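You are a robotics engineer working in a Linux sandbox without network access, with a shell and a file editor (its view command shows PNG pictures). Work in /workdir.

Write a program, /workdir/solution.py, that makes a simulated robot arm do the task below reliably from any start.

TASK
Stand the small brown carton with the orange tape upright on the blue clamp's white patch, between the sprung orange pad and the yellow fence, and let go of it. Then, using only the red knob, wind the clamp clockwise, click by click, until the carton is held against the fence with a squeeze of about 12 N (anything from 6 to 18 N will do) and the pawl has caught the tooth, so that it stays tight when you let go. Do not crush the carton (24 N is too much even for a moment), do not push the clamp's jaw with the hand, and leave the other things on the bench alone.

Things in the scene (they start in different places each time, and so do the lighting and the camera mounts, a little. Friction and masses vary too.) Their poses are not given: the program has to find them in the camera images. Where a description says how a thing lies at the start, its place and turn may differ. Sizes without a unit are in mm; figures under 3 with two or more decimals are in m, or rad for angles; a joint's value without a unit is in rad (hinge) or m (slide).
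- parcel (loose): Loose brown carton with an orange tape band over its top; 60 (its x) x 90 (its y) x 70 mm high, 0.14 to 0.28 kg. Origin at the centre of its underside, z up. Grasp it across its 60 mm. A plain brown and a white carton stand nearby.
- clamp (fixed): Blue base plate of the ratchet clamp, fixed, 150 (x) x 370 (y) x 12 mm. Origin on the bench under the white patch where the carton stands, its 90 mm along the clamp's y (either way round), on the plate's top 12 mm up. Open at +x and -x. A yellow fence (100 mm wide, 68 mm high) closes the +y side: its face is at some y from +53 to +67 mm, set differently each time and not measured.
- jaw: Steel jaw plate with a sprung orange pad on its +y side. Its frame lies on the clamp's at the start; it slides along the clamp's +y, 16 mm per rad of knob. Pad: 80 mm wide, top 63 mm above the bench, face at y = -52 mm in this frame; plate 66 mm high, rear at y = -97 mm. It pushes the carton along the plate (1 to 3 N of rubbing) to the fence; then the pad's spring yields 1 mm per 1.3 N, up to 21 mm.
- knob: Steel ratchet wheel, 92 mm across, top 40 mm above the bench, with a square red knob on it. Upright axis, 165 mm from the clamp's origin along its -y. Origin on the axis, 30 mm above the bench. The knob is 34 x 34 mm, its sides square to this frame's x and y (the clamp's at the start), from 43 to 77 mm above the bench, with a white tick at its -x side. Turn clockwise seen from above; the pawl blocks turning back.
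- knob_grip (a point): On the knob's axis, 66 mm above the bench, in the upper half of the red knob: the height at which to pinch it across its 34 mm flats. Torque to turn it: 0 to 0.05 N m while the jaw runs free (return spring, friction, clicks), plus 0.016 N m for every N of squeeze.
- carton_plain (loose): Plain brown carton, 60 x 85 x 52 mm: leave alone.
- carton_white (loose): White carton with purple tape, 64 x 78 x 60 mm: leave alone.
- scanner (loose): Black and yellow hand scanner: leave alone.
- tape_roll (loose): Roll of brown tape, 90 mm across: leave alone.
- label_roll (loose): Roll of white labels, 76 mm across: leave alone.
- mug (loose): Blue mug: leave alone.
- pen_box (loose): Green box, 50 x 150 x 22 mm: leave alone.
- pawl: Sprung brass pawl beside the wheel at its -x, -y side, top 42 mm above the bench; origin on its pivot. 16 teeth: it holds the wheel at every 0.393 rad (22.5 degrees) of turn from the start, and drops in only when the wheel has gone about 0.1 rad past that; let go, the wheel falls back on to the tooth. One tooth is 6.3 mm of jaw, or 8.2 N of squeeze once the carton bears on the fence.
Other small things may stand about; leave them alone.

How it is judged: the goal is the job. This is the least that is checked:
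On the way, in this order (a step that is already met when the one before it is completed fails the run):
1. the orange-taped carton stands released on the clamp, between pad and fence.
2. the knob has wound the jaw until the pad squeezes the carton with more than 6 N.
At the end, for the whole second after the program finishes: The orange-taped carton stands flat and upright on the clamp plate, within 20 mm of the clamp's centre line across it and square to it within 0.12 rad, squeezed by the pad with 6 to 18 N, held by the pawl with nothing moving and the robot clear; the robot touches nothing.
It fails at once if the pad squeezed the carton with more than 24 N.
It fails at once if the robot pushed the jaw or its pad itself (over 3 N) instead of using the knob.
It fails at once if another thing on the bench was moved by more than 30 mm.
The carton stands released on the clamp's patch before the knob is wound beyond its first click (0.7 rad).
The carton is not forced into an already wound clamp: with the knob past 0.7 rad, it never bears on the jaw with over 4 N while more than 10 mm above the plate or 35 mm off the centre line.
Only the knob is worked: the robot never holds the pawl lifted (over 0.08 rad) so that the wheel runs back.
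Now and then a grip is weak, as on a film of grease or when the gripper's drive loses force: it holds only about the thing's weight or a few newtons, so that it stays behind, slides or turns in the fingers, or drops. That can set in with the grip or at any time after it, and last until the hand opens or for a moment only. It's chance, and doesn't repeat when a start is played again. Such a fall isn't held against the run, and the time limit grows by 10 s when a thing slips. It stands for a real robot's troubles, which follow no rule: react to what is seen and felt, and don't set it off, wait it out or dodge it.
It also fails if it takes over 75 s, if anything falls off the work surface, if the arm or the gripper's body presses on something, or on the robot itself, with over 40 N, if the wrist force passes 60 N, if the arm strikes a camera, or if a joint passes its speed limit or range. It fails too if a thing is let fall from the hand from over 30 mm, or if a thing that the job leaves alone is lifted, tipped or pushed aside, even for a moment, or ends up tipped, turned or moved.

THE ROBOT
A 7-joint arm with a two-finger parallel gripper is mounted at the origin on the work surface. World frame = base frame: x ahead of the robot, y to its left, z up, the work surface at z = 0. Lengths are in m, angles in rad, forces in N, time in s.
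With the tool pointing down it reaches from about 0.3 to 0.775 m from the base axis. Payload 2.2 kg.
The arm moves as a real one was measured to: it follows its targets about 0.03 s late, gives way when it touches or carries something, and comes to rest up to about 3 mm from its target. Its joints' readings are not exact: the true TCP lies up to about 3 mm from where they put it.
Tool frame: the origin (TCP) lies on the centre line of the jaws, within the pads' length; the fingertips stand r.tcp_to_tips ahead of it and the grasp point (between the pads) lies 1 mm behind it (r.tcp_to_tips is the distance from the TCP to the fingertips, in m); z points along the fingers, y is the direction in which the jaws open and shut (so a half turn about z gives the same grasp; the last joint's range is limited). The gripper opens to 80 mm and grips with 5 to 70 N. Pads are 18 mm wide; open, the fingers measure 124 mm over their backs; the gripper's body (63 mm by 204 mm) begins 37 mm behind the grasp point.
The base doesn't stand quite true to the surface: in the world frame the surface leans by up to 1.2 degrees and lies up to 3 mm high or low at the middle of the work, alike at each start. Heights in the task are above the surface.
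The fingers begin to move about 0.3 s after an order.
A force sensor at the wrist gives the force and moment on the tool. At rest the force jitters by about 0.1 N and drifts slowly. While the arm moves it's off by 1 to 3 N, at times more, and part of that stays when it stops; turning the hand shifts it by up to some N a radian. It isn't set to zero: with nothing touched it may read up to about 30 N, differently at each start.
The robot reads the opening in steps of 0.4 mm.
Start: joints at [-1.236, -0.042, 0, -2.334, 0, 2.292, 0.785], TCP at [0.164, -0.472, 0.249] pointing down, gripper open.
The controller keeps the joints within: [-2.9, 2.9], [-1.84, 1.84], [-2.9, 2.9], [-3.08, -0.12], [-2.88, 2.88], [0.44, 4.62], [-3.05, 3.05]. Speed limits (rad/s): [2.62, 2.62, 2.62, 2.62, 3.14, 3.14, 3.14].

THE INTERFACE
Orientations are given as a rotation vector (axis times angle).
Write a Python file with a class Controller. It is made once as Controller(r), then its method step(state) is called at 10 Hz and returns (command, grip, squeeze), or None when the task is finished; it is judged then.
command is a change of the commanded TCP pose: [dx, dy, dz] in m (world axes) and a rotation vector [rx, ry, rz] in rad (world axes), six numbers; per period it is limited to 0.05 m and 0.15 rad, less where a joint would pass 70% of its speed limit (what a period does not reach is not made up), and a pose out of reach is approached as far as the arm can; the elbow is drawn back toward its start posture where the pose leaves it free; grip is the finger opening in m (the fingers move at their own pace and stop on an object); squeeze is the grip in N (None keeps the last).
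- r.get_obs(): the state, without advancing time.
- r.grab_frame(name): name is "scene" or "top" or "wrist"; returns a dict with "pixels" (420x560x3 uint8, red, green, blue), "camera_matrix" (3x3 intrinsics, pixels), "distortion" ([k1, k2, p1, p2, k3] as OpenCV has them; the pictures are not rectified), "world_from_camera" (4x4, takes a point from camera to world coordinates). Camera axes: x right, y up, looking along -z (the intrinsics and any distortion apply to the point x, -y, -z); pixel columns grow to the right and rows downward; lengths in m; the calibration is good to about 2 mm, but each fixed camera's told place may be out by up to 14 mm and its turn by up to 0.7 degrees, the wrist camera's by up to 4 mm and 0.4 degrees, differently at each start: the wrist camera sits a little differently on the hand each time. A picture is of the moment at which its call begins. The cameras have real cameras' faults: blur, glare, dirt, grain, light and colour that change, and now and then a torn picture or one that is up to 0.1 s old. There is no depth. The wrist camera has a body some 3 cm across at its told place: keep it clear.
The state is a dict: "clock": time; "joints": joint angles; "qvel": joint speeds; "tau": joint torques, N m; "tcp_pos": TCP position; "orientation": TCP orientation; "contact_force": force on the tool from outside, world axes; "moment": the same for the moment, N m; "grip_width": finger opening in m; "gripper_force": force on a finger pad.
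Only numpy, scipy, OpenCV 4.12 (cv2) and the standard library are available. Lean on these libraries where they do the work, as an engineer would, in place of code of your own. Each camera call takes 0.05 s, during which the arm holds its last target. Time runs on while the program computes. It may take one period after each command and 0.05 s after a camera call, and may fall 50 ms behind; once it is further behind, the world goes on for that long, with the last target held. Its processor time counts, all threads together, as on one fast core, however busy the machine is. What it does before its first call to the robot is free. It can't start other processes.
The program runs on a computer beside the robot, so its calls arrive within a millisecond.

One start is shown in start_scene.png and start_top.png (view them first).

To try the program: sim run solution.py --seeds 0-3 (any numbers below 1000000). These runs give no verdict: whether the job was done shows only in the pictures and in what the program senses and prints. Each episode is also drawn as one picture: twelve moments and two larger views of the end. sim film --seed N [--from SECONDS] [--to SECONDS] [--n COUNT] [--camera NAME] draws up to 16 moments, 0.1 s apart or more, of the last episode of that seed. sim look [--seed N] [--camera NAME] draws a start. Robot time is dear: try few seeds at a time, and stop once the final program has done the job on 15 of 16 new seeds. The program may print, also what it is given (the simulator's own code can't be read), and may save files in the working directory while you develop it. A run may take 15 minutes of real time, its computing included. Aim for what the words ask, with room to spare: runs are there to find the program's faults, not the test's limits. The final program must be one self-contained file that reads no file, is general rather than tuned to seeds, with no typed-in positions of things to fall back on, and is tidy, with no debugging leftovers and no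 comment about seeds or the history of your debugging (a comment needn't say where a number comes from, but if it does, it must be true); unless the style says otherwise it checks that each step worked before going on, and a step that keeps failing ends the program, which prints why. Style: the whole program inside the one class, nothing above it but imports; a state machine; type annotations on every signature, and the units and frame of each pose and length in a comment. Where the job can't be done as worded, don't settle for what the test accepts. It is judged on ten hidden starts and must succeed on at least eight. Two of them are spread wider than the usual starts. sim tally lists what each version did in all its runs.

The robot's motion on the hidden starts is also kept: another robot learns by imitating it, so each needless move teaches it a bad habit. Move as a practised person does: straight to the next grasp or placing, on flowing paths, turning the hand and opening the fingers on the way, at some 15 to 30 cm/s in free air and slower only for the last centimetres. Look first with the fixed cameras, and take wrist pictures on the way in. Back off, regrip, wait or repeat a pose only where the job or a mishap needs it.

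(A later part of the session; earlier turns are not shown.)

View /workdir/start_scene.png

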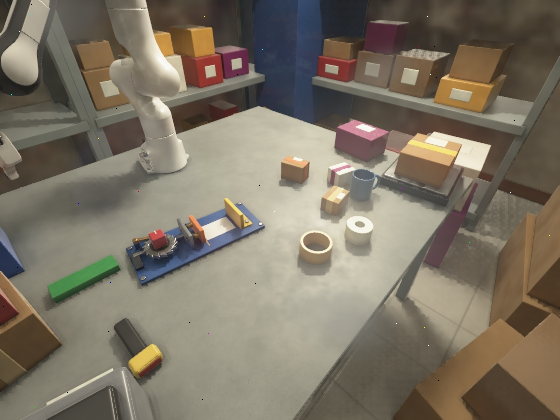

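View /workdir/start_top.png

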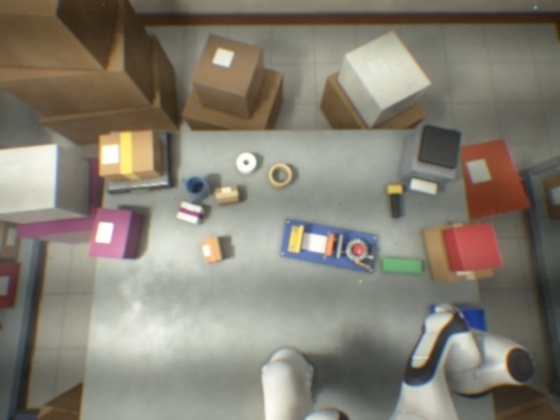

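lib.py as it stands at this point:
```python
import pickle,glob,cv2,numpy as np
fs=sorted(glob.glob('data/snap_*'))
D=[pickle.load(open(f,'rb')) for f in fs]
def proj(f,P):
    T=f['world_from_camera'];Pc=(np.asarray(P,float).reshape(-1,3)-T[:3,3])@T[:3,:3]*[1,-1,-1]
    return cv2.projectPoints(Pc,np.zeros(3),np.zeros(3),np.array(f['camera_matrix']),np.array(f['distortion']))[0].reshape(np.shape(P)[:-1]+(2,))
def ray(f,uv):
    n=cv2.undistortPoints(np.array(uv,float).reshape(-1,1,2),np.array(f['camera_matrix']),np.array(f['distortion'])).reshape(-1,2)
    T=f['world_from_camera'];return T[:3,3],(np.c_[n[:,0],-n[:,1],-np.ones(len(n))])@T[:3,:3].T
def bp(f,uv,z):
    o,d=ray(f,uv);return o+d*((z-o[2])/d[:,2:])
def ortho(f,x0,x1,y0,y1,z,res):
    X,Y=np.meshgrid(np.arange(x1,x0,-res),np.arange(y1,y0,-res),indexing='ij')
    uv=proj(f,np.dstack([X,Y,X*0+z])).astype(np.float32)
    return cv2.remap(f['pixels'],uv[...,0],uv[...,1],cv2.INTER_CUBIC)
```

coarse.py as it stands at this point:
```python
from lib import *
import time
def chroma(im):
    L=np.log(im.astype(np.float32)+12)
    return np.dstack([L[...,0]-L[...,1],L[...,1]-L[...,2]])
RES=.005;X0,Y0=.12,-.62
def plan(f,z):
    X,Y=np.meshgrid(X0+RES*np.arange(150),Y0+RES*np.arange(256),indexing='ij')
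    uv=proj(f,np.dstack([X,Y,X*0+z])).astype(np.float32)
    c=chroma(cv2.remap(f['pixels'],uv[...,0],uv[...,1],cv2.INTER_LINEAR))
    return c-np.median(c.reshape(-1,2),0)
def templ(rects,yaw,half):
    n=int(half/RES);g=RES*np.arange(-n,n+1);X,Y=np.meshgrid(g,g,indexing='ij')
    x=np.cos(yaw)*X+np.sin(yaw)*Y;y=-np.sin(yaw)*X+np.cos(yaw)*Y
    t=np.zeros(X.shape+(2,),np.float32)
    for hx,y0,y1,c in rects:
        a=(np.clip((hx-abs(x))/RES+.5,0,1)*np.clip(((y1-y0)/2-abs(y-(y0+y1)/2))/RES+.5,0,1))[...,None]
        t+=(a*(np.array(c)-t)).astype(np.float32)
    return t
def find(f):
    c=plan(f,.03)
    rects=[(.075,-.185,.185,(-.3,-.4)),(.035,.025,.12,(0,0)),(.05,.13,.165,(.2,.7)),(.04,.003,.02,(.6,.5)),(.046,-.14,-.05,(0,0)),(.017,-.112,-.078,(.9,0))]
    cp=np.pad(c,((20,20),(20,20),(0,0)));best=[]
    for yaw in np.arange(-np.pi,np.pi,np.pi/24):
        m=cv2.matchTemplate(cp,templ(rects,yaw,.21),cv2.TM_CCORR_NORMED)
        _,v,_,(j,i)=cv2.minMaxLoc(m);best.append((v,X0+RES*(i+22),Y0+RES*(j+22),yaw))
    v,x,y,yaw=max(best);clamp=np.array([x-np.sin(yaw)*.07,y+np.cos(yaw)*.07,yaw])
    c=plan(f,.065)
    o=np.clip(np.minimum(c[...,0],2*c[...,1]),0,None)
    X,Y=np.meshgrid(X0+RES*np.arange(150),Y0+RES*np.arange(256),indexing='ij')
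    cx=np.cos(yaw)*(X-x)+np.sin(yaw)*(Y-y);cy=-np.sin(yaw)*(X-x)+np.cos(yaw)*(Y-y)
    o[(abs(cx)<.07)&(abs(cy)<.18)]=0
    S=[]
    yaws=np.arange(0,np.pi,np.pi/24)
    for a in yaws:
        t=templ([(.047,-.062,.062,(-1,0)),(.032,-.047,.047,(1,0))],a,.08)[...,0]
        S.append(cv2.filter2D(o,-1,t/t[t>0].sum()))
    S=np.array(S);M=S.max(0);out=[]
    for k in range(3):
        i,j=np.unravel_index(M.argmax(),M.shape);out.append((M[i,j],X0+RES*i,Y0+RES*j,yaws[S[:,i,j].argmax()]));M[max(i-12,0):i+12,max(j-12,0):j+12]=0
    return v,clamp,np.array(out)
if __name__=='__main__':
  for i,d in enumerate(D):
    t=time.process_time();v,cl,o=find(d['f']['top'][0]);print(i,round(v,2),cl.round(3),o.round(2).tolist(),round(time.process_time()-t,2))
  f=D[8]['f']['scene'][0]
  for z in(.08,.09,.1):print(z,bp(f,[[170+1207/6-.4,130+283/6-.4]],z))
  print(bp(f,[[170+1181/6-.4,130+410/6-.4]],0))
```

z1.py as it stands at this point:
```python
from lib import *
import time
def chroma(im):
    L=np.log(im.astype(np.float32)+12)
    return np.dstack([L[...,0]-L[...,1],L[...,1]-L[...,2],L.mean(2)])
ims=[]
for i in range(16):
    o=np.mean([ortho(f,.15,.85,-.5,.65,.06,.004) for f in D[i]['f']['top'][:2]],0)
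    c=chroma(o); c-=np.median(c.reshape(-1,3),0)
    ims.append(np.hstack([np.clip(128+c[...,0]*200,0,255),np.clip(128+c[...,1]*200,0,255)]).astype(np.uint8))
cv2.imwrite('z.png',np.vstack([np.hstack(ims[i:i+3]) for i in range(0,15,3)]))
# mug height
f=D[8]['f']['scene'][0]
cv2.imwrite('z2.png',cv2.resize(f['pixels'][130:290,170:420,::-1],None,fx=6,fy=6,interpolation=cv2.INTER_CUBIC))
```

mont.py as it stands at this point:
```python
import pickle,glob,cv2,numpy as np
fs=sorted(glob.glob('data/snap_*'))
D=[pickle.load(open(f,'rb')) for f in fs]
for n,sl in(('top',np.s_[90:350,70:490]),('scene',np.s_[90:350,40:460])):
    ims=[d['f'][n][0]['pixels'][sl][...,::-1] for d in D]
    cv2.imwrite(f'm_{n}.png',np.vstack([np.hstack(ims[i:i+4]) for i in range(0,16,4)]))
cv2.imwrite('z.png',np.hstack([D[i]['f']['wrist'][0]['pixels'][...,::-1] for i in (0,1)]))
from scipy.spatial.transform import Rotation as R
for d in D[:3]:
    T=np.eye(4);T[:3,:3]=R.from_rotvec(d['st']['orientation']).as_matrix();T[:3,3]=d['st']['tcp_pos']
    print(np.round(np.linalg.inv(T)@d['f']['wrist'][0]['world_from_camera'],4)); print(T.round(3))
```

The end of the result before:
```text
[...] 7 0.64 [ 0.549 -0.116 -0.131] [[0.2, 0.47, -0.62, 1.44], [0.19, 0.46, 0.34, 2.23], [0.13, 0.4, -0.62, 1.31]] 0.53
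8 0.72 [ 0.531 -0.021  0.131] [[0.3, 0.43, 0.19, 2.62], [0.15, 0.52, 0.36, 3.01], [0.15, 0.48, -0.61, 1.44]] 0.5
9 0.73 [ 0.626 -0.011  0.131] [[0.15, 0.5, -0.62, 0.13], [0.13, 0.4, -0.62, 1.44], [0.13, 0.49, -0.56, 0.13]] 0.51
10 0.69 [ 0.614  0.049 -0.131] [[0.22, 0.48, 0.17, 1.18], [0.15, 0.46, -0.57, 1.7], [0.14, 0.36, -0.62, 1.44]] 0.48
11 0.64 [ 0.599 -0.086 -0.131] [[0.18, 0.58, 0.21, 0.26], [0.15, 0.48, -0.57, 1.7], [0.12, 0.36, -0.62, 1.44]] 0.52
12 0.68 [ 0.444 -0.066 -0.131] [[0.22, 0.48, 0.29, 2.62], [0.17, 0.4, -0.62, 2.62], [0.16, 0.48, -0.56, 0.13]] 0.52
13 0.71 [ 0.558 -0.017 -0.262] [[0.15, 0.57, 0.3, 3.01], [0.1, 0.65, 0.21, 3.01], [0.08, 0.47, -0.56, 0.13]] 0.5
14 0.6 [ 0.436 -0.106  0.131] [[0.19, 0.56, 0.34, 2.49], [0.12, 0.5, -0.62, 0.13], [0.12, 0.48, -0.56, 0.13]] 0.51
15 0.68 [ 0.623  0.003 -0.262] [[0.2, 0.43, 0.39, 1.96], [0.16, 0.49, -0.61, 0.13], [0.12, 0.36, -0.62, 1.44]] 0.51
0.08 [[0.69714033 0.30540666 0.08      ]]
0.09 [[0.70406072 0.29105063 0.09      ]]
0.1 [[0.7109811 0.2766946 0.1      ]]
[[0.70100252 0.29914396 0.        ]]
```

```bash
cd /workdir; python3 - <<'E'
src=open('coarse.py').read().split("if __name__")[0].replace("from lib import *","import pickle,cv2,numpy as np\n"+open('lib.py').read().split("in fs]\n")[1])
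src+='''
from scipy.spatial.transform import Rotation as R
class Controller:
    def __init__(s,r):
        s.r=r;s.log=[];s.g=s.run()
    def step(s,st):
        s.st=st;s.log.append(('st',st))
        c=next(s.g,None)
        if c is None: pickle.dump(s.log,open('data/fly_%d.pkl'%time.time_ns(),'wb'))
        else: s.log.append(('cmd',s.p.copy()))
        return c
    def snap(s,tag):
        st=s.r.get_obs();s.log.append(('f',tag,st,s.r.grab_frame('wrist')))
    def go(s,p,every=0,v=.28):
        p=np.array(p);p0=s.p.copy();d=p-p0;n=int(max(np.linalg.norm(d[:3])/v,abs(d[3])/1.3,.4)*15)
        for k in range(1,n+1):
            q=p0+d*(1-np.cos(np.pi*k/n))/2;e=q-s.p;s.p=q
            if every and k%every==0:s.snap('move')
            yield np.r_[e[:3],0,0,e[3]],.08,None
    def still(s,tag):
        for k in range(4):yield np.zeros(6),.08,None
        s.snap(tag);s.snap(tag)
    def run(s):
        M=R.from_rotvec(s.st['orientation']).as_matrix()
        s.p=np.r_[s.st['tcp_pos'],np.arctan2(M[1,0],M[0,0])]
        v,cl,o=find(s.r.grab_frame('top'));o=[k for k in o if k[2]>-.3][0]
        s.log.append(('coarse',cl,o))
        ey=np.array([-np.sin(cl[2]),np.cos(cl[2])]);c=cl[:2]
        yield from s.go([*(c-.08*ey),.25,0+cl[2]],4)
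        yield from s.still('c0')
        yp=cl[2]+np.pi/2
        g=(o[3]+np.pi/2-(yp-2.2))%np.pi+yp-2.2
        yield from s.go([o[1],o[2],.2,g],4)
        yield from s.still('p0')
        yield from s.go([o[1],o[2],.13,g],2)
        yield from s.still('p1')
        yield from s.go([*c,.16,yp],4)
        yield from s.still('c1')
        yield from s.go([*(c-.165*ey),.14,yp],4)
        yield from s.still('c2')
        yield from s.go([*(c-.08*ey),.17,yp-np.pi/2])
        yield from s.still('c3')
        yield from s.go([*(c-.08*ey),.17,yp-np.pi])
        yield from s.still('c4')
'''
open('fly.py','w').write(src)
E
time sim run fly.py --seeds 5; cat > z1.py <<'E'
from lib import *
from scipy.spatial.transform import Rotation as R
L=pickle.load(open(sorted(glob.glob('data/fly_*'))[-1],'rb'))
F=[l for l in L if l[0]=='f']
S=[l for l in F if l[1]!='move'][::2];Mv=[l for l in F if l[1]=='move']
ims=[l[3]['pixels'][...,::-1] for l in S+Mv[3:6]+Mv[10:12]]
cv2.imwrite('z.png',np.vstack([np.hstack(ims[i:i+3]) for i in range(0,12,3)]))
np.set_printoptions(precision=3,suppress=True,linewidth=200)
c=None
for l in L:
    if l[0]=='cmd':c=l[1]
    if l[0]=='st' and c is not None:
        s=l[1];M=R.from_rotvec(s['orientation']).as_matrix()
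        print('%.2f'%s['clock'],c,((s['tcp_pos']-c[:3])*1e3).round(1),'%.3f'%(np.arctan2(M[1,0],M[0,0])-c[3]),M[:2,2],s['contact_force'].round(1),s['moment'],s['qvel'][[0,6]])
E
python3 z1.py
```

View /workdir/z.png

```text
seed 5: ran (19.91 s, 0.11 s of it while the program computed)
  peaks (forces smoothed over 0.04 s; joint_speed as a share of its limit): {'wrist_N': 3.56, 'joint_speed': 0.46}
seed 5 drawn, picture: /workdir/pics/film_17_5.png
1 run
0.26 [ 0.165 -0.471  0.249 -1.233] [-0.9 -0.8 -0. ] -0.002 [-0.001  0.002] [ 0.8 -5.7 -1.1] [-0.376 -0.    -0.175] [ 0.002 -0.   ]
0.36 [ 0.169 -0.468  0.249 -1.224] [-1.8 -2.5 -0.2] -0.004 [-0.001  0.002] [ 0.2 -5.5 -0.5] [-0.413 -0.009 -0.164] [ 0.053 -0.002]
0.46 [ 0.175 -0.463  0.249 -1.209] [-1.7 -3.1 -0.6] -0.004 [-0.002  0.003] [ 0.7 -5.6 -1. ] [-0.401 -0.028 -0.168] [0.097 0.001]
0.61 [ 0.183 -0.457  0.249 -1.188] [-2.9 -3.5 -0.1] -0.006 [-0.002  0.003] [-0.1 -6.1 -0.7] [-0.432  0.062 -0.176] [ 0.064 -0.076]
0.71 [ 0.194 -0.449  0.249 -1.162] [-4.1 -4.5 -0.3] -0.005 [-0.003  0.003] [ 0.5 -6.2 -1. ] [-0.427  0.034 -0.157] [0.174 0.001]
0.81 [ 0.207 -0.439  0.249 -1.131] [-2.6 -3.9 -0.4] -0.003 [-0.003  0.003] [ 1.2 -4.4 -1.7] [-0.38  -0.065 -0.142] [0.21  0.009]
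0.91 [ 0.222 -0.428  0.249 -1.094] [-3.1 -4.1 -0.2] -0.005 [-0.004  0.002] [ 0.7 -5.4 -1.4] [-0.386 -0.015 -0.138] [0.204 0.001]
1.06 [ 0.238 -0.415  0.249 -1.053] [-6.  -5.8 -0. ] -0.010 [-0.004  0.001] [-2.3 -6.4 -1.1] [-0.517  0.182 -0.137] [ 0.144 -0.171]
1.16 [ 0.257 -0.401  0.249 -1.008] [-6.4 -6.7 -0.5] -0.007 [-0.003  0.003] [-0.4 -6.2 -0.1] [-0.481  0.042 -0.12 ] [0.345 0.01 ]
1.26 [ 0.276 -0.386  0.249 -0.96 ] [-2.9 -4.1 -0.3] -0.004 [-0.003  0.002] [ 0.7 -4.8 -0.8] [-0.354 -0.092 -0.115] [0.354 0.079]
1.36 [ 0.297 -0.37   0.249 -0.908] [-4.  -4.1  0.1] -0.006 [-0.004  0.   ] [ 0.9 -5.5 -1.6] [-0.401 -0.009 -0.099] [0.299 0.003]
1.51 [ 0.319 -0.354  0.249 -0.854] [-8.6 -6.7 -0. ] -0.012 [-0.004 -0.   ] [-1.9 -8.4 -0.9] [-0.602  0.263 -0.09 ] [ 0.207 -0.223]
1.61 [ 0.342 -0.336  0.249 -0.798] [-9.2 -6.5  0.4] -0.007 [-0.001 -0.001] [ 0.1 -5.6 -1.9] [-0.488  0.074 -0.075] [0.461 0.077]
1.71 [ 0.365 -0.319  0.249 -0.741] [-4.4 -1.9  0.6] -0.005 [ 0.    -0.003] [ 1.3 -5.4 -1.1] [-0.291 -0.111 -0.054] [0.424 0.104]
1.81 [ 0.389 -0.301  0.249 -0.683] [-5.2 -2.4  0.2] -0.008 [ 0.003 -0.002] [ 0.2 -6.4 -1. ] [-0.378 -0.006 -0.026] [0.317 0.002]
1.96 [ 0.412 -0.283  0.249 -0.626] [-9.5 -7.  -0.2] -0.014 [ 0.002 -0.001] [-2.9 -8.6 -0.5] [-0.662  0.315 -0.046] [ 0.22  -0.209]
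2.06 [ 0.436 -0.265  0.249 -0.569] [-8.7 -6.4  0.3] -0.008 [ 0.006 -0.   ] [ 1.  -6.9  0.1] [-0.514  0.048 -0.006] [0.476 0.113]
2.16 [ 0.458 -0.248  0.249 -0.513] [-4.5 -0.7  0. ] -0.006 [0.005 0.   ] [ 1.9 -4.7 -0.4] [-0.285 -0.112  0.015] [0.412 0.117]
2.26 [ 0.48  -0.231  0.25  -0.459] [-5.6 -1.8 -0.1] -0.008 [ 0.004 -0.   ] [-0.1 -6.3 -1.2] [-0.375 -0.011  0.013] [0.295 0.001]
2.41 [ 0.501 -0.215  0.25  -0.407] [-8.6 -6.7 -0.3] -0.013 [0.003 0.   ] [-2.9 -9.7 -1.4] [-0.651  0.272  0.018] [ 0.21  -0.191]
2.51 [ 0.521 -0.2    0.25  -0.359] [-7.7 -5.3  0.4] -0.007 [0.007 0.001] [ 0.4 -7.1 -0.8] [-0.478  0.016  0.044] [0.438 0.056]
2.61 [ 0.539 -0.186  0.25  -0.314] [-4.3  0.  -0.2] -0.005 [0.005 0.002] [ 1.3 -4.6 -0.7] [-0.273 -0.083  0.052] [0.376 0.051]
2.71 [ 0.556 -0.174  0.25  -0.273] [-4.5 -1.3 -0.5] -0.008 [0.004 0.001] [ 0.8 -5.7 -0.9] [-0.404 -0.007  0.058] [ 0.251 -0.031]
2.86 [ 0.571 -0.163  0.25  -0.236] [-6.2 -4.8 -0.3] -0.010 [0.003 0.001] [-1.6 -7.8 -1.3] [-0.576  0.177  0.067] [ 0.178 -0.172]
2.96 [ 0.584 -0.153  0.25  -0.205] [-5.3 -3.3  0.5] -0.007 [0.006 0.002] [ 1.1 -6.9 -0.5] [-0.424 -0.012  0.084] [ 0.34  -0.001]
3.06 [ 0.594 -0.145  0.25  -0.179] [-2.6  0.9 -0.3] -0.002 [0.004 0.003] [ 1.1 -5.5 -1. ] [-0.301 -0.062  0.096] [ 0.284 -0.001]
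3.16 [ 0.603 -0.138  0.25  -0.158] [-2.2 -0.3 -0.7] -0.006 [0.003 0.002] [ 0.7 -7.4 -0.7] [-0.419 -0.028  0.106] [ 0.177 -0.086]
3.31 [ 0.609 -0.134  0.25  -0.143] [-2.8 -2.3 -0.1] -0.006 [0.002 0.002] [-0.6 -7.3 -0.6] [-0.501  0.069  0.093] [ 0.12  -0.116]
3.41 [ 0.612 -0.131  0.25  -0.134] [-1.9 -1.2  0.3] -0.004 [0.003 0.002] [-0.5 -6.5 -0.9] [-0.419 -0.016  0.094] [ 0.198 -0.006]
3.51 [ 0.614 -0.13   0.25  -0.131] [-0.1  0.8 -0.3] -0.001 [0.001 0.001] [ 0.7 -5.7 -1.3] [-0.335 -0.061  0.117] [ 0.138 -0.   ]
3.61 [ 0.614 -0.13   0.25  -0.131] [ 0.1 -0.5 -0.6] -0.002 [ 0.    -0.002] [ 0.2 -6.2 -1. ] [-0.413 -0.004  0.106] [ 0.068 -0.041]
3.71 [ 0.614 -0.13   0.25  -0.131] [-0.1 -1.7 -0.9] -0.002 [-0.    -0.001] [ 0.4 -6.7 -1.1] [-0.445  0.019  0.109] [ 0.09  -0.039]
3.81 [ 0.614 -0.13   0.25  -0.131] [ 0.2 -1.2 -1. ] -0.002 [-0.    -0.001] [ 0.3 -6.3 -1.1] [-0.418 -0.011  0.118] [ 0.112 -0.01 ]
3.91 [ 0.614 -0.13   0.25  -0.131] [ 0.4 -0.6 -1. ] -0.002 [-0.    -0.001] [ 0.2 -6.2 -1.1] [-0.403 -0.018  0.115] [ 0.097 -0.02 ]
4.11 [ 0.613 -0.129  0.25  -0.125] [ 1.1 -2.  -0.6] -0.003 [-0.    -0.001] [ 0.4 -6.7 -0.7] [-0.437 -0.012  0.115] [ 0.069 -0.081]
4.21 [ 0.611 -0.125  0.249 -0.107] [ 2.1 -3.2 -0.6] -0.005 [-0.003 -0.   ] [ 1.1 -7.1 -0.9] [-0.475 -0.05   0.107] [ 0.112 -0.154]
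4.31 [ 0.607 -0.118  0.249 -0.076] [ 2.6 -3.1 -0.3] -0.007 [-0.005 -0.   ] [ 0.1 -6.8 -0.6] [-0.439 -0.027  0.115] [ 0.114 -0.221]
4.46 [ 0.601 -0.109  0.248 -0.035] [ 2.9 -4.   0.4] -0.009 [-0.004 -0.002] [ 1.  -6.3 -0.3] [-0.48  -0.048  0.137] [ 0.069 -0.393]
4.56 [ 0.594 -0.097  0.247  0.018] [ 3.8 -6.  -0.3] -0.011 [-0.006 -0.001] [ 0.5 -7.3 -1.3] [-0.513 -0.025  0.131] [ 0.157 -0.389]
4.66 [ 0.586 -0.083  0.245  0.082] [ 4.2 -4.7 -0.2] -0.011 [-0.005 -0.002] [ 1.4 -6.6 -1.4] [-0.43  -0.06   0.144] [ 0.168 -0.417]
4.76 [ 0.577 -0.066  0.244  0.155] [ 4.3 -4.4  0.5] -0.013 [-0.005 -0.003] [ 0.4 -5.6 -0.8] [-0.439 -0.038  0.175] [ 0.152 -0.521]
4.91 [ 0.566 -0.048  0.242  0.237] [ 4.8 -7.7  0.9] -0.017 [-0.004 -0.004] [ 0.9 -7.9 -1.5] [-0.666 -0.107  0.186] [ 0.078 -0.759]
5.01 [ 0.554 -0.028  0.24   0.328] [ 6.2 -8.8 -0.4] -0.016 [-0.008 -0.001] [ 0.5 -8.  -2.2] [-0.555 -0.079  0.192] [ 0.253 -0.573]
5.11 [ 0.542 -0.006  0.238  0.425] [ 5.4 -4.6  0. ] -0.016 [-0.006 -0.003] [ 1.1 -5.1 -1. ] [-0.39  -0.039  0.219] [ 0.305 -0.587]
5.21 [0.528 0.017 0.235 0.529] [ 4.7 -4.5  1.2] -0.017 [-0.005 -0.005] [ 0.8 -7.4 -0.1] [-0.428 -0.01   0.235] [ 0.259 -0.711]
5.36 [0.514 0.041 0.233 0.638] [ 5.8 -9.9  1.2] -0.021 [-0.003 -0.006] [ 1.9 -9.1 -1. ] [-0.795 -0.18   0.267] [ 0.176 -0.958]
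5.46 [0.499 0.066 0.23  0.75 ] [  7.4 -10.1  -0.5] -0.019 [-0.008 -0.002] [ 1.9 -7.5 -2.8] [-0.593 -0.112  0.269] [ 0.447 -0.607]
5.56 [0.484 0.092 0.228 0.865] [ 5.  -3.9  0.1] -0.017 [-0.004 -0.005] [ 1.8 -6.4 -1.7] [-0.327 -0.042  0.309] [ 0.481 -0.587]
5.66 [0.469 0.118 0.225 0.982] [ 3.7 -4.4  1.4] -0.018 [-0.002 -0.007] [-0.1 -7.6 -1.3] [-0.442 -0.005  0.303] [ 0.397 -0.724]
5.81 [0.454 0.143 0.222 1.098] [  6.1 -10.8   1.1] -0.023 [-0.002 -0.006] [  2.5 -11.3   0.8] [-0.841 -0.223  0.335] [ 0.28  -0.947]
5.91 [0.439 0.169 0.22  1.213] [ 7.4 -9.9 -0.3] -0.019 [-0.005 -0.003] [ 1.4 -8.7 -0.2] [-0.568 -0.154  0.296] [ 0.595 -0.471]
6.01 [0.425 0.194 0.217 1.326] [ 3.4 -3.1  0.1] -0.016 [-0.002 -0.005] [ 0.9 -7.  -1.4] [-0.308 -0.009  0.304] [ 0.559 -0.447]
6.11 [0.411 0.218 0.215 1.434] [ 2.2 -4.4  1.3] -0.017 [ 0.001 -0.006] [ 1.1 -7.2 -1.5] [-0.456 -0.024  0.299] [ 0.424 -0.582]
6.26 [0.397 0.241 0.213 1.538] [  5.2 -10.3   1.6] -0.022 [ 0.    -0.004] [  3.2 -10.5  -0.8] [-0.779 -0.277  0.301] [ 0.288 -0.793]
6.36 [0.385 0.263 0.21  1.636] [ 4.6 -9.2  1.2] -0.017 [-0.001 -0.002] [ 3.  -8.5 -1.7] [-0.56  -0.173  0.289] [ 0.568 -0.28 ]
6.46 [0.373 0.283 0.208 1.726] [-0.4 -3.1  0.9] -0.014 [ 0.001 -0.001] [ 1.2 -6.5 -2. ] [-0.32   0.025  0.264] [ 0.474 -0.284]
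6.56 [0.362 0.301 0.206 1.809] [-0.1 -4.5  1.5] -0.015 [ 0.002 -0.002] [ 1.7 -8.9 -1.3] [-0.478 -0.053  0.26 ] [ 0.322 -0.396]
6.71 [0.353 0.318 0.205 1.882] [ 3.6 -8.4  1.2] -0.016 [ 0.001 -0.002] [ 3.1 -9.9 -0.5] [-0.713 -0.256  0.236] [ 0.233 -0.481]
6.81 [0.344 0.332 0.203 1.945] [ 2.7 -6.4  0.8] -0.012 [-0.  0.] [ 1.9 -7.5 -1.2] [-0.481 -0.138  0.229] [ 0.433 -0.13 ]
6.91 [0.337 0.344 0.202 1.998] [-1.1 -2.2  0.7] -0.009 [ 0. -0.] [ 1.4 -6.2 -1.8] [-0.354 -0.014  0.223] [ 0.295 -0.14 ]
7.01 [0.332 0.353 0.201 2.04 ] [-0.8 -2.7  1.1] -0.009 [ 0.001 -0.001] [ 2.  -7.3 -1.1] [-0.439 -0.08   0.219] [ 0.195 -0.207]
7.16 [0.328 0.36  0.201 2.07 ] [ 1.4 -4.5  0.8] -0.009 [ 0.    -0.001] [ 2.3 -8.6 -0.8] [-0.58  -0.177  0.216] [ 0.167 -0.206]
7.26 [0.326 0.364 0.2   2.088] [ 0.4 -2.8  0.6] -0.005 [-0.  0.] [ 2.1 -8.1 -1. ] [-0.449 -0.096  0.212] [ 0.253 -0.012]
7.36 [0.325 0.365 0.2   2.094] [-1.5 -0.4  0.5] -0.001 [-0.  0.] [ 1.5 -6.6 -1.1] [-0.377 -0.024  0.215] [ 0.169 -0.001]
7.46 [0.325 0.365 0.2   2.094] [-0.5 -1.3  0.6] -0.003 [-0.  0.] [ 2.2 -7.9 -1.1] [-0.471 -0.084  0.195] [ 0.111 -0.026]
7.56 [0.325 0.365 0.2   2.094] [ 0.5 -2.2  0.5] -0.003 [0. 0.] [ 2.6 -7.8 -1. ] [-0.484 -0.12   0.208] [ 0.138 -0.003]
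7.66 [0.325 0.365 0.2   2.094] [-0.1 -1.7  0.5] -0.001 [ 0. -0.] [ 1.9 -7.4 -1.1] [-0.457 -0.092  0.202] [ 0.156 -0.   ]
7.76 [0.325 0.365 0.2   2.094] [-0.3 -1.5  0.5] -0.001 [ 0. -0.] [ 2.  -7.3 -1.3] [-0.461 -0.084  0.216] [ 0.129 -0.001]
7.96 [0.325 0.365 0.195 2.094] [ 0.  -1.7  3.8] -0.001 [-0.001 -0.   ] [ 1.8 -7.5 -0.5] [-0.457 -0.108  0.212] [0.112 0.002]
8.11 [0.325 0.365 0.183 2.094] [-0.1 -1.5  7.4] -0.000 [-0.003 -0.001] [ 2.8 -7.7  0.3] [-0.443 -0.107  0.211] [0.108 0.097]
8.21 [0.325 0.365 0.165 2.094] [-0.6 -2.   8.3] -0.000 [-0.004 -0.002] [ 2.  -7.6 -0. ] [-0.476 -0.088  0.218] [0.137 0.158]
8.36 [0.325 0.365 0.148 2.094] [ 0.3 -1.6  4.9] -0.000 [-0.004  0.001] [ 2.8 -7.2 -0.1] [-0.473 -0.131  0.21 ] [0.108 0.123]
8.46 [0.325 0.365 0.135 2.094] [ 0.1 -1.9  5.5] -0.000 [-0.004 -0.001] [ 2.5 -7.2 -1.1] [-0.47  -0.099  0.198] [0.155 0.127]
8.61 [0.325 0.365 0.13  2.094] [ 0.1 -1.4 -0.8] -0.000 [-0.004  0.002] [ 2.2 -7.3 -1.6] [-0.451 -0.095  0.204] [0.086 0.001]
8.71 [0.325 0.365 0.13  2.094] [ 0.8 -1.4 -0.4] -0.000 [-0.001  0.001] [ 2.5 -7.6 -0.9] [-0.47 -0.12  0.2 ] [ 0.11  -0.002]
8.81 [0.325 0.365 0.13  2.094] [ 0.5 -1.1 -0.3] 0.001 [0. 0.] [ 2.  -7.3 -0.9] [-0.457 -0.092  0.205] [0.102 0.002]
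8.91 [0.325 0.365 0.13  2.094] [ 0.5 -1.2 -0.5] 0.000 [ 0.001 -0.001] [ 1.8 -7.6 -1.1] [-0.466 -0.081  0.206] [0.087 0.001]
9.01 [0.325 0.365 0.13  2.094] [ 0.7 -1.4 -0.5] -0.002 [ 0.001 -0.001] [ 2.  -7.6 -1.2] [-0.478 -0.085  0.201] [ 0.09  -0.001]
9.21 [0.326 0.364 0.13  2.092] [ 0.1 -0.3 -0.4] -0.001 [ 0.001 -0.001] [ 1.8 -7.1 -0.9] [-0.428 -0.079  0.197] [ 0.05  -0.038]
9.31 [0.329 0.359 0.13  2.086] [-0.1  1.2 -0.5] -0.001 [ 0.001 -0.001] [ 1.6 -6.8 -0.8] [-0.408 -0.065  0.204] [ 0.021 -0.084]
9.41 [0.334 0.352 0.131 2.075] [-0.4  1.8 -0.6] -0.000 [ 0.001 -0.002] [ 1.8 -7.  -1.6] [-0.42  -0.086  0.201] [-0.001 -0.12 ]
9.56 [0.341 0.343 0.132 2.06 ] [-1.8  3.2 -0.5] 0.001 [ 0.001 -0.002] [ 1.4 -6.4 -0.8] [-0.339 -0.002  0.203] [-0.019 -0.053]
9.66 [0.35  0.331 0.132 2.041] [-2.6  4.3 -0.6] 0.001 [ 0.001 -0.003] [ 1.4 -7.4 -0.3] [-0.367 -0.024  0.211] [-0.147 -0.213]
9.76 [0.36  0.316 0.134 2.018] [-1.2  2.8 -0.5] 0.000 [ 0.001 -0.003] [ 2.5 -7.6 -0.3] [-0.462 -0.094  0.215] [-0.201 -0.242]
9.86 [0.372 0.3   0.135 1.992] [-1.4  3.1 -0.5] 0.001 [ 0.002 -0.002] [ 2.1 -7.3 -0.6] [-0.428 -0.087  0.214] [-0.184 -0.211]
10.01 [0.385 0.281 0.136 1.963] [-3.7  6.2 -0.9] 0.004 [ 0.002 -0.001] [ 0.2 -5.3 -0.7] [-0.23   0.064  0.236] [-0.094 -0.049]
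10.11 [0.4   0.261 0.138 1.931] [-4.6  7.4 -1. ] 0.002 [ 0.003 -0.001] [ 1.8 -5.9 -0.5] [-0.309 -0.026  0.24 ] [-0.323 -0.334]
10.21 [0.415 0.24  0.139 1.897] [-2.3  2.4 -0.9] 0.001 [ 0.004 -0.001] [ 2.4 -8.4 -1. ] [-0.529 -0.125  0.227] [-0.362 -0.339]
10.31 [0.432 0.217 0.141 1.861] [-3.1  2.3 -0.2] 0.002 [ 0.005 -0.001] [ 1.4 -7.  -1.1] [-0.472 -0.075  0.245] [-0.265 -0.228]
10.46 [0.449 0.193 0.142 1.824] [-6.6  7.3  0.5] 0.007 [ 0.004 -0.   ] [-0.5 -4.2 -1.5] [-0.159  0.134  0.261] [-0.136 -0.01 ]
10.56 [0.466 0.169 0.144 1.786] [-7.   8.1  0.2] 0.003 [ 0.007 -0.001] [ 0.3 -6.1 -0.6] [-0.299 -0.003  0.257] [-0.425 -0.358]
10.66 [0.483 0.145 0.146 1.748] [-3.7  1.3  0.3] 0.001 [ 0.006 -0.002] [ 2.2 -8.4 -1.7] [-0.587 -0.134  0.256] [-0.428 -0.334]
10.76 [0.501 0.121 0.148 1.71 ] [-4.   1.5  0.3] 0.002 [ 0.006 -0.002] [ 2.6 -7.1 -1.5] [-0.493 -0.097  0.252] [-0.279 -0.167]
10.91 [0.517 0.098 0.149 1.673] [-6.7  7.6 -0.2] 0.008 [ 0.005 -0.001] [-1.  -4.5 -1.5] [-0.13   0.126  0.295] [-0.145 -0.   ]
11.01 [0.534 0.075 0.151 1.638] [-6.8  7.6  0.4] 0.003 [ 0.008 -0.003] [ 1.  -6.  -0.5] [-0.323 -0.03   0.294] [-0.419 -0.269]
11.11 [0.549 0.053 0.152 1.604] [-4.1  0.2  0.5] 0.000 [ 0.006 -0.004] [ 2.5 -8.4 -0.8] [-0.612 -0.106  0.269] [-0.402 -0.232]
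11.21 [0.564 0.033 0.154 1.572] [-4.   0.4  0.1] 0.001 [ 0.006 -0.003] [ 1.9 -8.2 -1.7] [-0.498 -0.078  0.294] [-0.239 -0.056]
11.36 [0.577 0.015 0.155 1.543] [-5.4  6.1 -0.3] 0.007 [ 0.004 -0.002] [ 0.2 -4.8 -1.7] [-0.188  0.071  0.321] [-0.12   0.061]
11.46 [ 0.589 -0.002  0.156  1.516] [-5.1  5.3  0.6] 0.002 [ 0.008 -0.004] [ 0.6 -6.9 -0.4] [-0.386 -0.056  0.278] [-0.333 -0.099]
11.56 [ 0.6   -0.016  0.158  1.494] [-3.2 -0.9  0.4] -0.000 [ 0.005 -0.004] [ 1.6 -8.9 -1. ] [-0.607 -0.09   0.292] [-0.298 -0.103]
11.66 [ 0.608 -0.028  0.158  1.475] [-2.6 -1.1 -0.2] 0.000 [ 0.004 -0.004] [ 1.5 -8.2 -0.7] [-0.55  -0.083  0.291] [-0.147 -0.001]
11.81 [ 0.615 -0.038  0.159  1.46 ] [-2.9  2.7 -0.1] 0.005 [ 0.003 -0.004] [ 0.1 -6.7 -1.6] [-0.315  0.021  0.313] [-0.08  0.07]
11.91 [ 0.62  -0.045  0.16   1.449] [-2.3  1.4  0.7] 0.001 [ 0.005 -0.005] [ 1.5 -8.1 -0.8] [-0.443 -0.057  0.31 ] [-0.18 -0.  ]
12.01 [ 0.623 -0.049  0.16   1.442] [-1.  -2.8  0.3] -0.002 [ 0.003 -0.005] [ 1.7 -8.5 -1.1] [-0.565 -0.089  0.293] [-0.141 -0.024]
12.11 [ 0.624 -0.051  0.16   1.44 ] [-0.  -2.6 -0.1] -0.002 [ 0.002 -0.002] [ 2.1 -7.9 -1. ] [-0.508 -0.092  0.307] [-0.032  0.   ]
12.21 [ 0.624 -0.051  0.16   1.44 ] [ 0.3 -0.5 -0.2] 0.000 [ 0.003 -0.   ] [ 1.8 -7.5 -0.8] [-0.448 -0.087  0.297] [-0.018  0.029]
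12.31 [ 0.624 -0.051  0.16   1.44 ] [ 0.2 -0.3 -0.3] 0.000 [ 0.002 -0.   ] [ 1.6 -7.4 -1.1] [-0.459 -0.052  0.304] [-0.066  0.017]
12.41 [ 0.624 -0.051  0.16   1.44 ] [ 0.1 -1.3 -0.5] -0.000 [ 0.002 -0.   ] [ 1.3 -8.  -0.9] [-0.479 -0.05   0.294] [-0.068  0.01 ]
12.51 [ 0.624 -0.051  0.16   1.44 ] [ 0.2 -1.4 -0.5] -0.000 [0.002 0.   ] [ 1.  -7.8 -1.1] [-0.483 -0.069  0.305] [-0.043  0.024]
12.71 [ 0.623 -0.057  0.159  1.44 ] [0.9 2.8 0.2] -0.002 [ 0.002 -0.001] [ 0.9 -6.3 -1.4] [-0.338 -0.057  0.301] [-0.095 -0.029]
12.81 [ 0.621 -0.075  0.157  1.44 ] [1.4 7.9 1.7] -0.003 [-0.    -0.002] [ 2.  -5.5 -0.8] [-0.256 -0.102  0.314] [-0.32  -0.307]
12.91 [ 0.617 -0.101  0.154  1.44 ] [0.9 7.6 2.4] -0.004 [-0.002 -0.004] [ 1.8 -6.4 -1.8] [-0.334 -0.095  0.337] [-0.49  -0.494]
13.06 [ 0.613 -0.132  0.15   1.44 ] [0.  7.  1.6] -0.002 [-0.001 -0.004] [ 1.6 -5.  -0.8] [-0.202 -0.101  0.315] [-0.249 -0.337]
13.16 [ 0.609 -0.164  0.146  1.44 ] [ 0.6 11.4  2.1] -0.003 [-0.001 -0.007] [ 1.5 -4.1 -2.2] [-0.208 -0.136  0.335] [-0.493 -0.561]
13.26 [ 0.606 -0.19   0.143  1.44 ] [-1.3  1.9  1.1] -0.005 [-0.001 -0.006] [ 0.2 -8.4 -2.2] [-0.653 -0.026  0.29 ] [-0.538 -0.555]
13.36 [ 0.603 -0.208  0.141  1.44 ] [-2.2 -4.3  0.2] -0.005 [ 0.001 -0.005] [ 0.7 -9.6 -1.4] [-0.689 -0.022  0.296] [-0.248 -0.255]
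13.51 [ 0.603 -0.214  0.14   1.44 ] [0.2 0.6 0.1] 0.001 [ 0.003 -0.002] [ 1.8 -6.7 -1. ] [-0.329 -0.111  0.304] [0.015 0.001]
13.61 [ 0.603 -0.214  0.14   1.44 ] [0.5 0.6 0.3] -0.000 [ 0.003 -0.002] [ 1.5 -7.1 -0.9] [-0.442 -0.076  0.299] [-0.043 -0.002]
13.71 [ 0.603 -0.214  0.14   1.44 ] [-0.3 -1.5  0.2] -0.002 [ 0.003 -0.002] [ 1.1 -8.1 -1.3] [-0.517 -0.038  0.296] [-0.079 -0.002]
13.81 [ 0.603 -0.214  0.14   1.44 ] [-0.3 -1.3  0. ] -0.000 [ 0.003 -0.001] [ 1.6 -8.  -1.2] [-0.481 -0.055  0.319] [-0.035  0.018]
13.91 [ 0.603 -0.214  0.14   1.44 ] [ 0.1 -0.5 -0. ] 0.000 [ 0.003 -0.001] [ 1.5 -7.6 -0.9] [-0.472 -0.083  0.291] [-0.03   0.033]
14.11 [ 0.603 -0.214  0.14   1.428] [-0.1 -1.5 -0.3] 0.002 [ 0.003 -0.001] [ 0.9 -7.7 -1.1] [-0.488 -0.048  0.307] [-0.015  0.142]
14.21 [ 0.603 -0.212  0.141  1.393] [ 0.2 -2.2 -0.9] 0.006 [0.003 0.   ] [ 1.3 -7.5 -0.8] [-0.492 -0.061  0.32 ] [0.001 0.406]
14.31 [ 0.603 -0.209  0.142  1.335] [ 0.6 -3.1 -1.4] 0.010 [0.004 0.001] [ 1.4 -7.9 -1.2] [-0.51  -0.049  0.308] [0.05  0.643]
14.41 [ 0.604 -0.204  0.144  1.256] [ 1.1 -3.3 -1.2] 0.015 [0.003 0.   ] [ 1.8 -7.9 -0.8] [-0.492 -0.071  0.313] [0.136 0.874]
14.51 [ 0.605 -0.199  0.145  1.159] [ 1.2 -3.2 -1. ] 0.018 [0.003 0.   ] [ 1.2 -7.6 -1.2] [-0.47  -0.056  0.329] [0.193 1.025]
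14.61 [ 0.605 -0.193  0.148  1.047] [ 1.  -3.3 -1.2] 0.020 [0.003 0.001] [ 1.1 -7.7 -0.9] [-0.463 -0.055  0.315] [0.214 1.186]
14.71 [ 0.606 -0.186  0.15   0.923] [ 1.  -3.5 -1.3] 0.023 [0.003 0.001] [ 1.2 -7.  -0.6] [-0.474 -0.031  0.327] [0.233 1.309]
14.81 [ 0.607 -0.179  0.152  0.791] [ 1.  -3.5 -1.3] 0.024 [0.003 0.001] [ 0.2 -8.3 -1.5] [-0.458 -0.021  0.317] [0.249 1.397]
14.91 [ 0.608 -0.172  0.155  0.654] [ 1.  -3.4 -1.3] 0.025 [0.002 0.002] [ 0.4 -7.5 -1.7] [-0.476 -0.05   0.309] [0.251 1.444]
15.01 [ 0.609 -0.165  0.158  0.518] [ 1.  -3.2 -1.3] 0.025 [0.002 0.002] [ 1.1 -6.2 -0.6] [-0.434 -0.039  0.281] [0.245 1.442]
15.11 [ 0.61  -0.158  0.16   0.386] [ 1.  -3.1 -1.3] 0.024 [0.002 0.001] [ 0.1 -6.6 -1.5] [-0.445 -0.018  0.249] [0.225 1.4  ]
15.21 [ 0.611 -0.151  0.163  0.262] [ 1.  -2.9 -1.2] 0.023 [0.002 0.001] [-0.3 -7.1 -1.3] [-0.422 -0.008  0.217] [0.201 1.315]
15.31 [ 0.612 -0.145  0.165  0.15 ] [ 1.  -2.6 -1.1] 0.021 [0.001 0.001] [ 0.4 -7.1 -1.8] [-0.422 -0.029  0.206] [0.168 1.194]
15.41 [ 0.612 -0.14   0.166  0.053] [ 1.  -2.3 -1. ] 0.018 [0.001 0.001] [ 0.4 -6.8 -1.3] [-0.402 -0.016  0.172] [0.128 1.03 ]
15.51 [ 0.613 -0.136  0.168 -0.026] [ 1.  -2.  -0.9] 0.015 [0.001 0.001] [ 0.3 -6.5 -2. ] [-0.397 -0.024  0.152] [0.085 0.836]
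15.61 [ 0.613 -0.132  0.169 -0.084] [ 1.  -1.6 -0.8] 0.011 [0.001 0.001] [-0.  -6.3 -1.3] [-0.393 -0.017  0.144] [0.044 0.61 ]
15.71 [ 0.614 -0.131  0.17  -0.119] [ 1.  -1.4 -0.7] 0.006 [0.001 0.002] [ 0.5 -6.5 -1.7] [-0.397 -0.015  0.124] [0.017 0.361]
15.81 [ 0.614 -0.13   0.17  -0.131] [ 1.  -1.1 -0.6] 0.002 [0.001 0.001] [ 0.3 -6.6 -0.9] [-0.417 -0.002  0.115] [-0.016  0.138]
15.91 [ 0.614 -0.13   0.17  -0.131] [ 1.  -0.4 -0.6] -0.000 [0.001 0.   ] [ 0.3 -6.1 -1.2] [-0.403  0.01   0.126] [-0.088  0.031]
16.01 [ 0.614 -0.13   0.17  -0.131] [ 0.8 -0.8 -0.7] -0.000 [0.    0.001] [ 0.4 -6.5 -1.3] [-0.426 -0.001  0.119] [-0.1   0.02]
16.11 [ 0.614 -0.13   0.17  -0.131] [ 0.7 -1.3 -0.6] -0.000 [-0.     0.001] [ 0.3 -6.4 -1.2] [-0.436  0.002  0.089] [-0.081  0.029]
16.21 [ 0.614 -0.13   0.17  -0.131] [ 0.7 -1.  -0.6] -0.000 [-0.     0.001] [ 0.4 -6.7 -1. ] [-0.405 -0.017  0.111] [-0.068  0.038]
16.41 [ 0.614 -0.13   0.17  -0.143] [ 0.7 -1.  -0.6] 0.002 [-0.     0.001] [ 0.2 -6.7 -1. ] [-0.422 -0.01   0.104] [-0.042  0.147]
16.51 [ 0.614 -0.13   0.17  -0.178] [ 0.7 -1.  -0.6] 0.006 [-0.     0.002] [ 0.6 -6.1 -0.9] [-0.412 -0.034  0.098] [-0.03   0.382]
16.61 [ 0.614 -0.13   0.17  -0.236] [ 0.6 -1.3 -0.6] 0.010 [-0.     0.002] [ 0.5 -6.8 -1.4] [-0.416 -0.013  0.077] [-0.001  0.598]
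16.71 [ 0.614 -0.13   0.17  -0.315] [ 0.6 -1.4 -0.6] 0.014 [-0.     0.002] [ 0.8 -6.  -0.9] [-0.416 -0.01   0.059] [0.    0.803]
16.81 [ 0.614 -0.13   0.17  -0.411] [ 0.6 -1.6 -0.5] 0.017 [-0.     0.002] [-0.4 -6.5 -0.5] [-0.403  0.014  0.047] [0.041 0.971]
16.91 [ 0.614 -0.13   0.17  -0.524] [ 0.5 -1.9 -0.3] 0.020 [0.    0.002] [ 0.5 -6.1 -1.4] [-0.4   -0.028  0.005] [0.095 1.091]
17.01 [ 0.614 -0.13   0.17  -0.648] [ 0.4 -1.6 -0.1] 0.022 [0.001 0.003] [ 1.4 -5.2  0.1] [-0.367 -0.023 -0.016] [0.11  1.216]
17.11 [ 0.614 -0.13   0.17  -0.78 ] [ 0.3 -1.4  0.1] 0.023 [0.002 0.003] [ 1.  -5.6 -1.2] [-0.371 -0.023 -0.057] [0.112 1.285]
17.21 [ 0.614 -0.13   0.17  -0.916] [ 0.1 -1.4  0.4] 0.024 [0.002 0.003] [ 1.3 -5.9 -1.6] [-0.358 -0.041 -0.09 ] [0.112 1.32 ]
17.31 [ 0.614 -0.13   0.17  -1.053] [ 0.  -1.4  0.5] 0.024 [0.002 0.003] [ 1.  -6.3 -0.1] [-0.363 -0.029 -0.106] [0.109 1.321]
17.41 [ 0.614 -0.13   0.17  -1.185] [ 0.  -1.3  0.4] 0.023 [0.002 0.003] [ 1.1 -5.1 -0.7] [-0.368 -0.049 -0.137] [0.102 1.284]
17.51 [ 0.614 -0.13   0.17  -1.309] [ 0.1 -1.2  0.3] 0.022 [0.002 0.003] [ 1.4 -5.8 -0.9] [-0.368 -0.05  -0.169] [0.087 1.205]
17.61 [ 0.614 -0.13   0.17  -1.421] [ 0.1 -1.2  0.4] 0.020 [0.003 0.003] [ 0.9 -5.4 -1.2] [-0.357 -0.051 -0.181] [0.061 1.089]
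17.71 [ 0.614 -0.13   0.17  -1.518] [ 0.1 -1.1  0.4] 0.017 [0.003 0.002] [ 1.5 -5.5 -1.8] [-0.356 -0.058 -0.194] [0.037 0.942]
17.81 [ 0.614 -0.13   0.17  -1.596] [ 0.1 -1.1  0.4] 0.014 [0.003 0.002] [ 1.1 -5.3 -1.6] [-0.36  -0.043 -0.208] [0.01  0.768]
17.91 [ 0.614 -0.13   0.17  -1.654] [ 0.1 -1.   0.4] 0.010 [0.003 0.002] [ 1.7 -5.9 -1.1] [-0.381 -0.071 -0.216] [0.   0.56]
18.01 [ 0.614 -0.13   0.17  -1.69 ] [ 0.1 -1.   0.4] 0.006 [0.003 0.002] [ 1.7 -5.6 -0.9] [-0.385 -0.068 -0.23 ] [-0.    0.34]
18.11 [ 0.614 -0.13   0.17  -1.702] [ 0.1 -0.4  0.1] 0.002 [0.002 0.002] [ 2.2 -5.3 -1. ] [-0.366 -0.08  -0.232] [-0.066  0.133]
18.21 [ 0.614 -0.13   0.17  -1.702] [ 0.  -0.2 -0.5] -0.000 [0.    0.002] [ 1.5 -5.5 -1.3] [-0.367 -0.056 -0.237] [-0.111  0.034]
18.31 [ 0.614 -0.13   0.17  -1.702] [ 0.1 -0.7 -0.7] -0.001 [0.    0.002] [ 1.5 -5.3 -0.9] [-0.388 -0.086 -0.234] [-0.107  0.031]
18.41 [ 0.614 -0.13   0.17  -1.702] [ 0.2 -0.9 -0.6] -0.001 [-0.     0.002] [ 1.5 -5.7 -1. ] [-0.374 -0.063 -0.227] [-0.093  0.039]
18.51 [ 0.614 -0.13   0.17  -1.702] [ 0.3 -0.6 -0.5] -0.001 [-0.     0.002] [ 1.6 -5.8 -1.1] [-0.363 -0.072 -0.244] [-0.084  0.041]

real	1m16.503s
user	0m0.049s
sys	0m0.028s
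```

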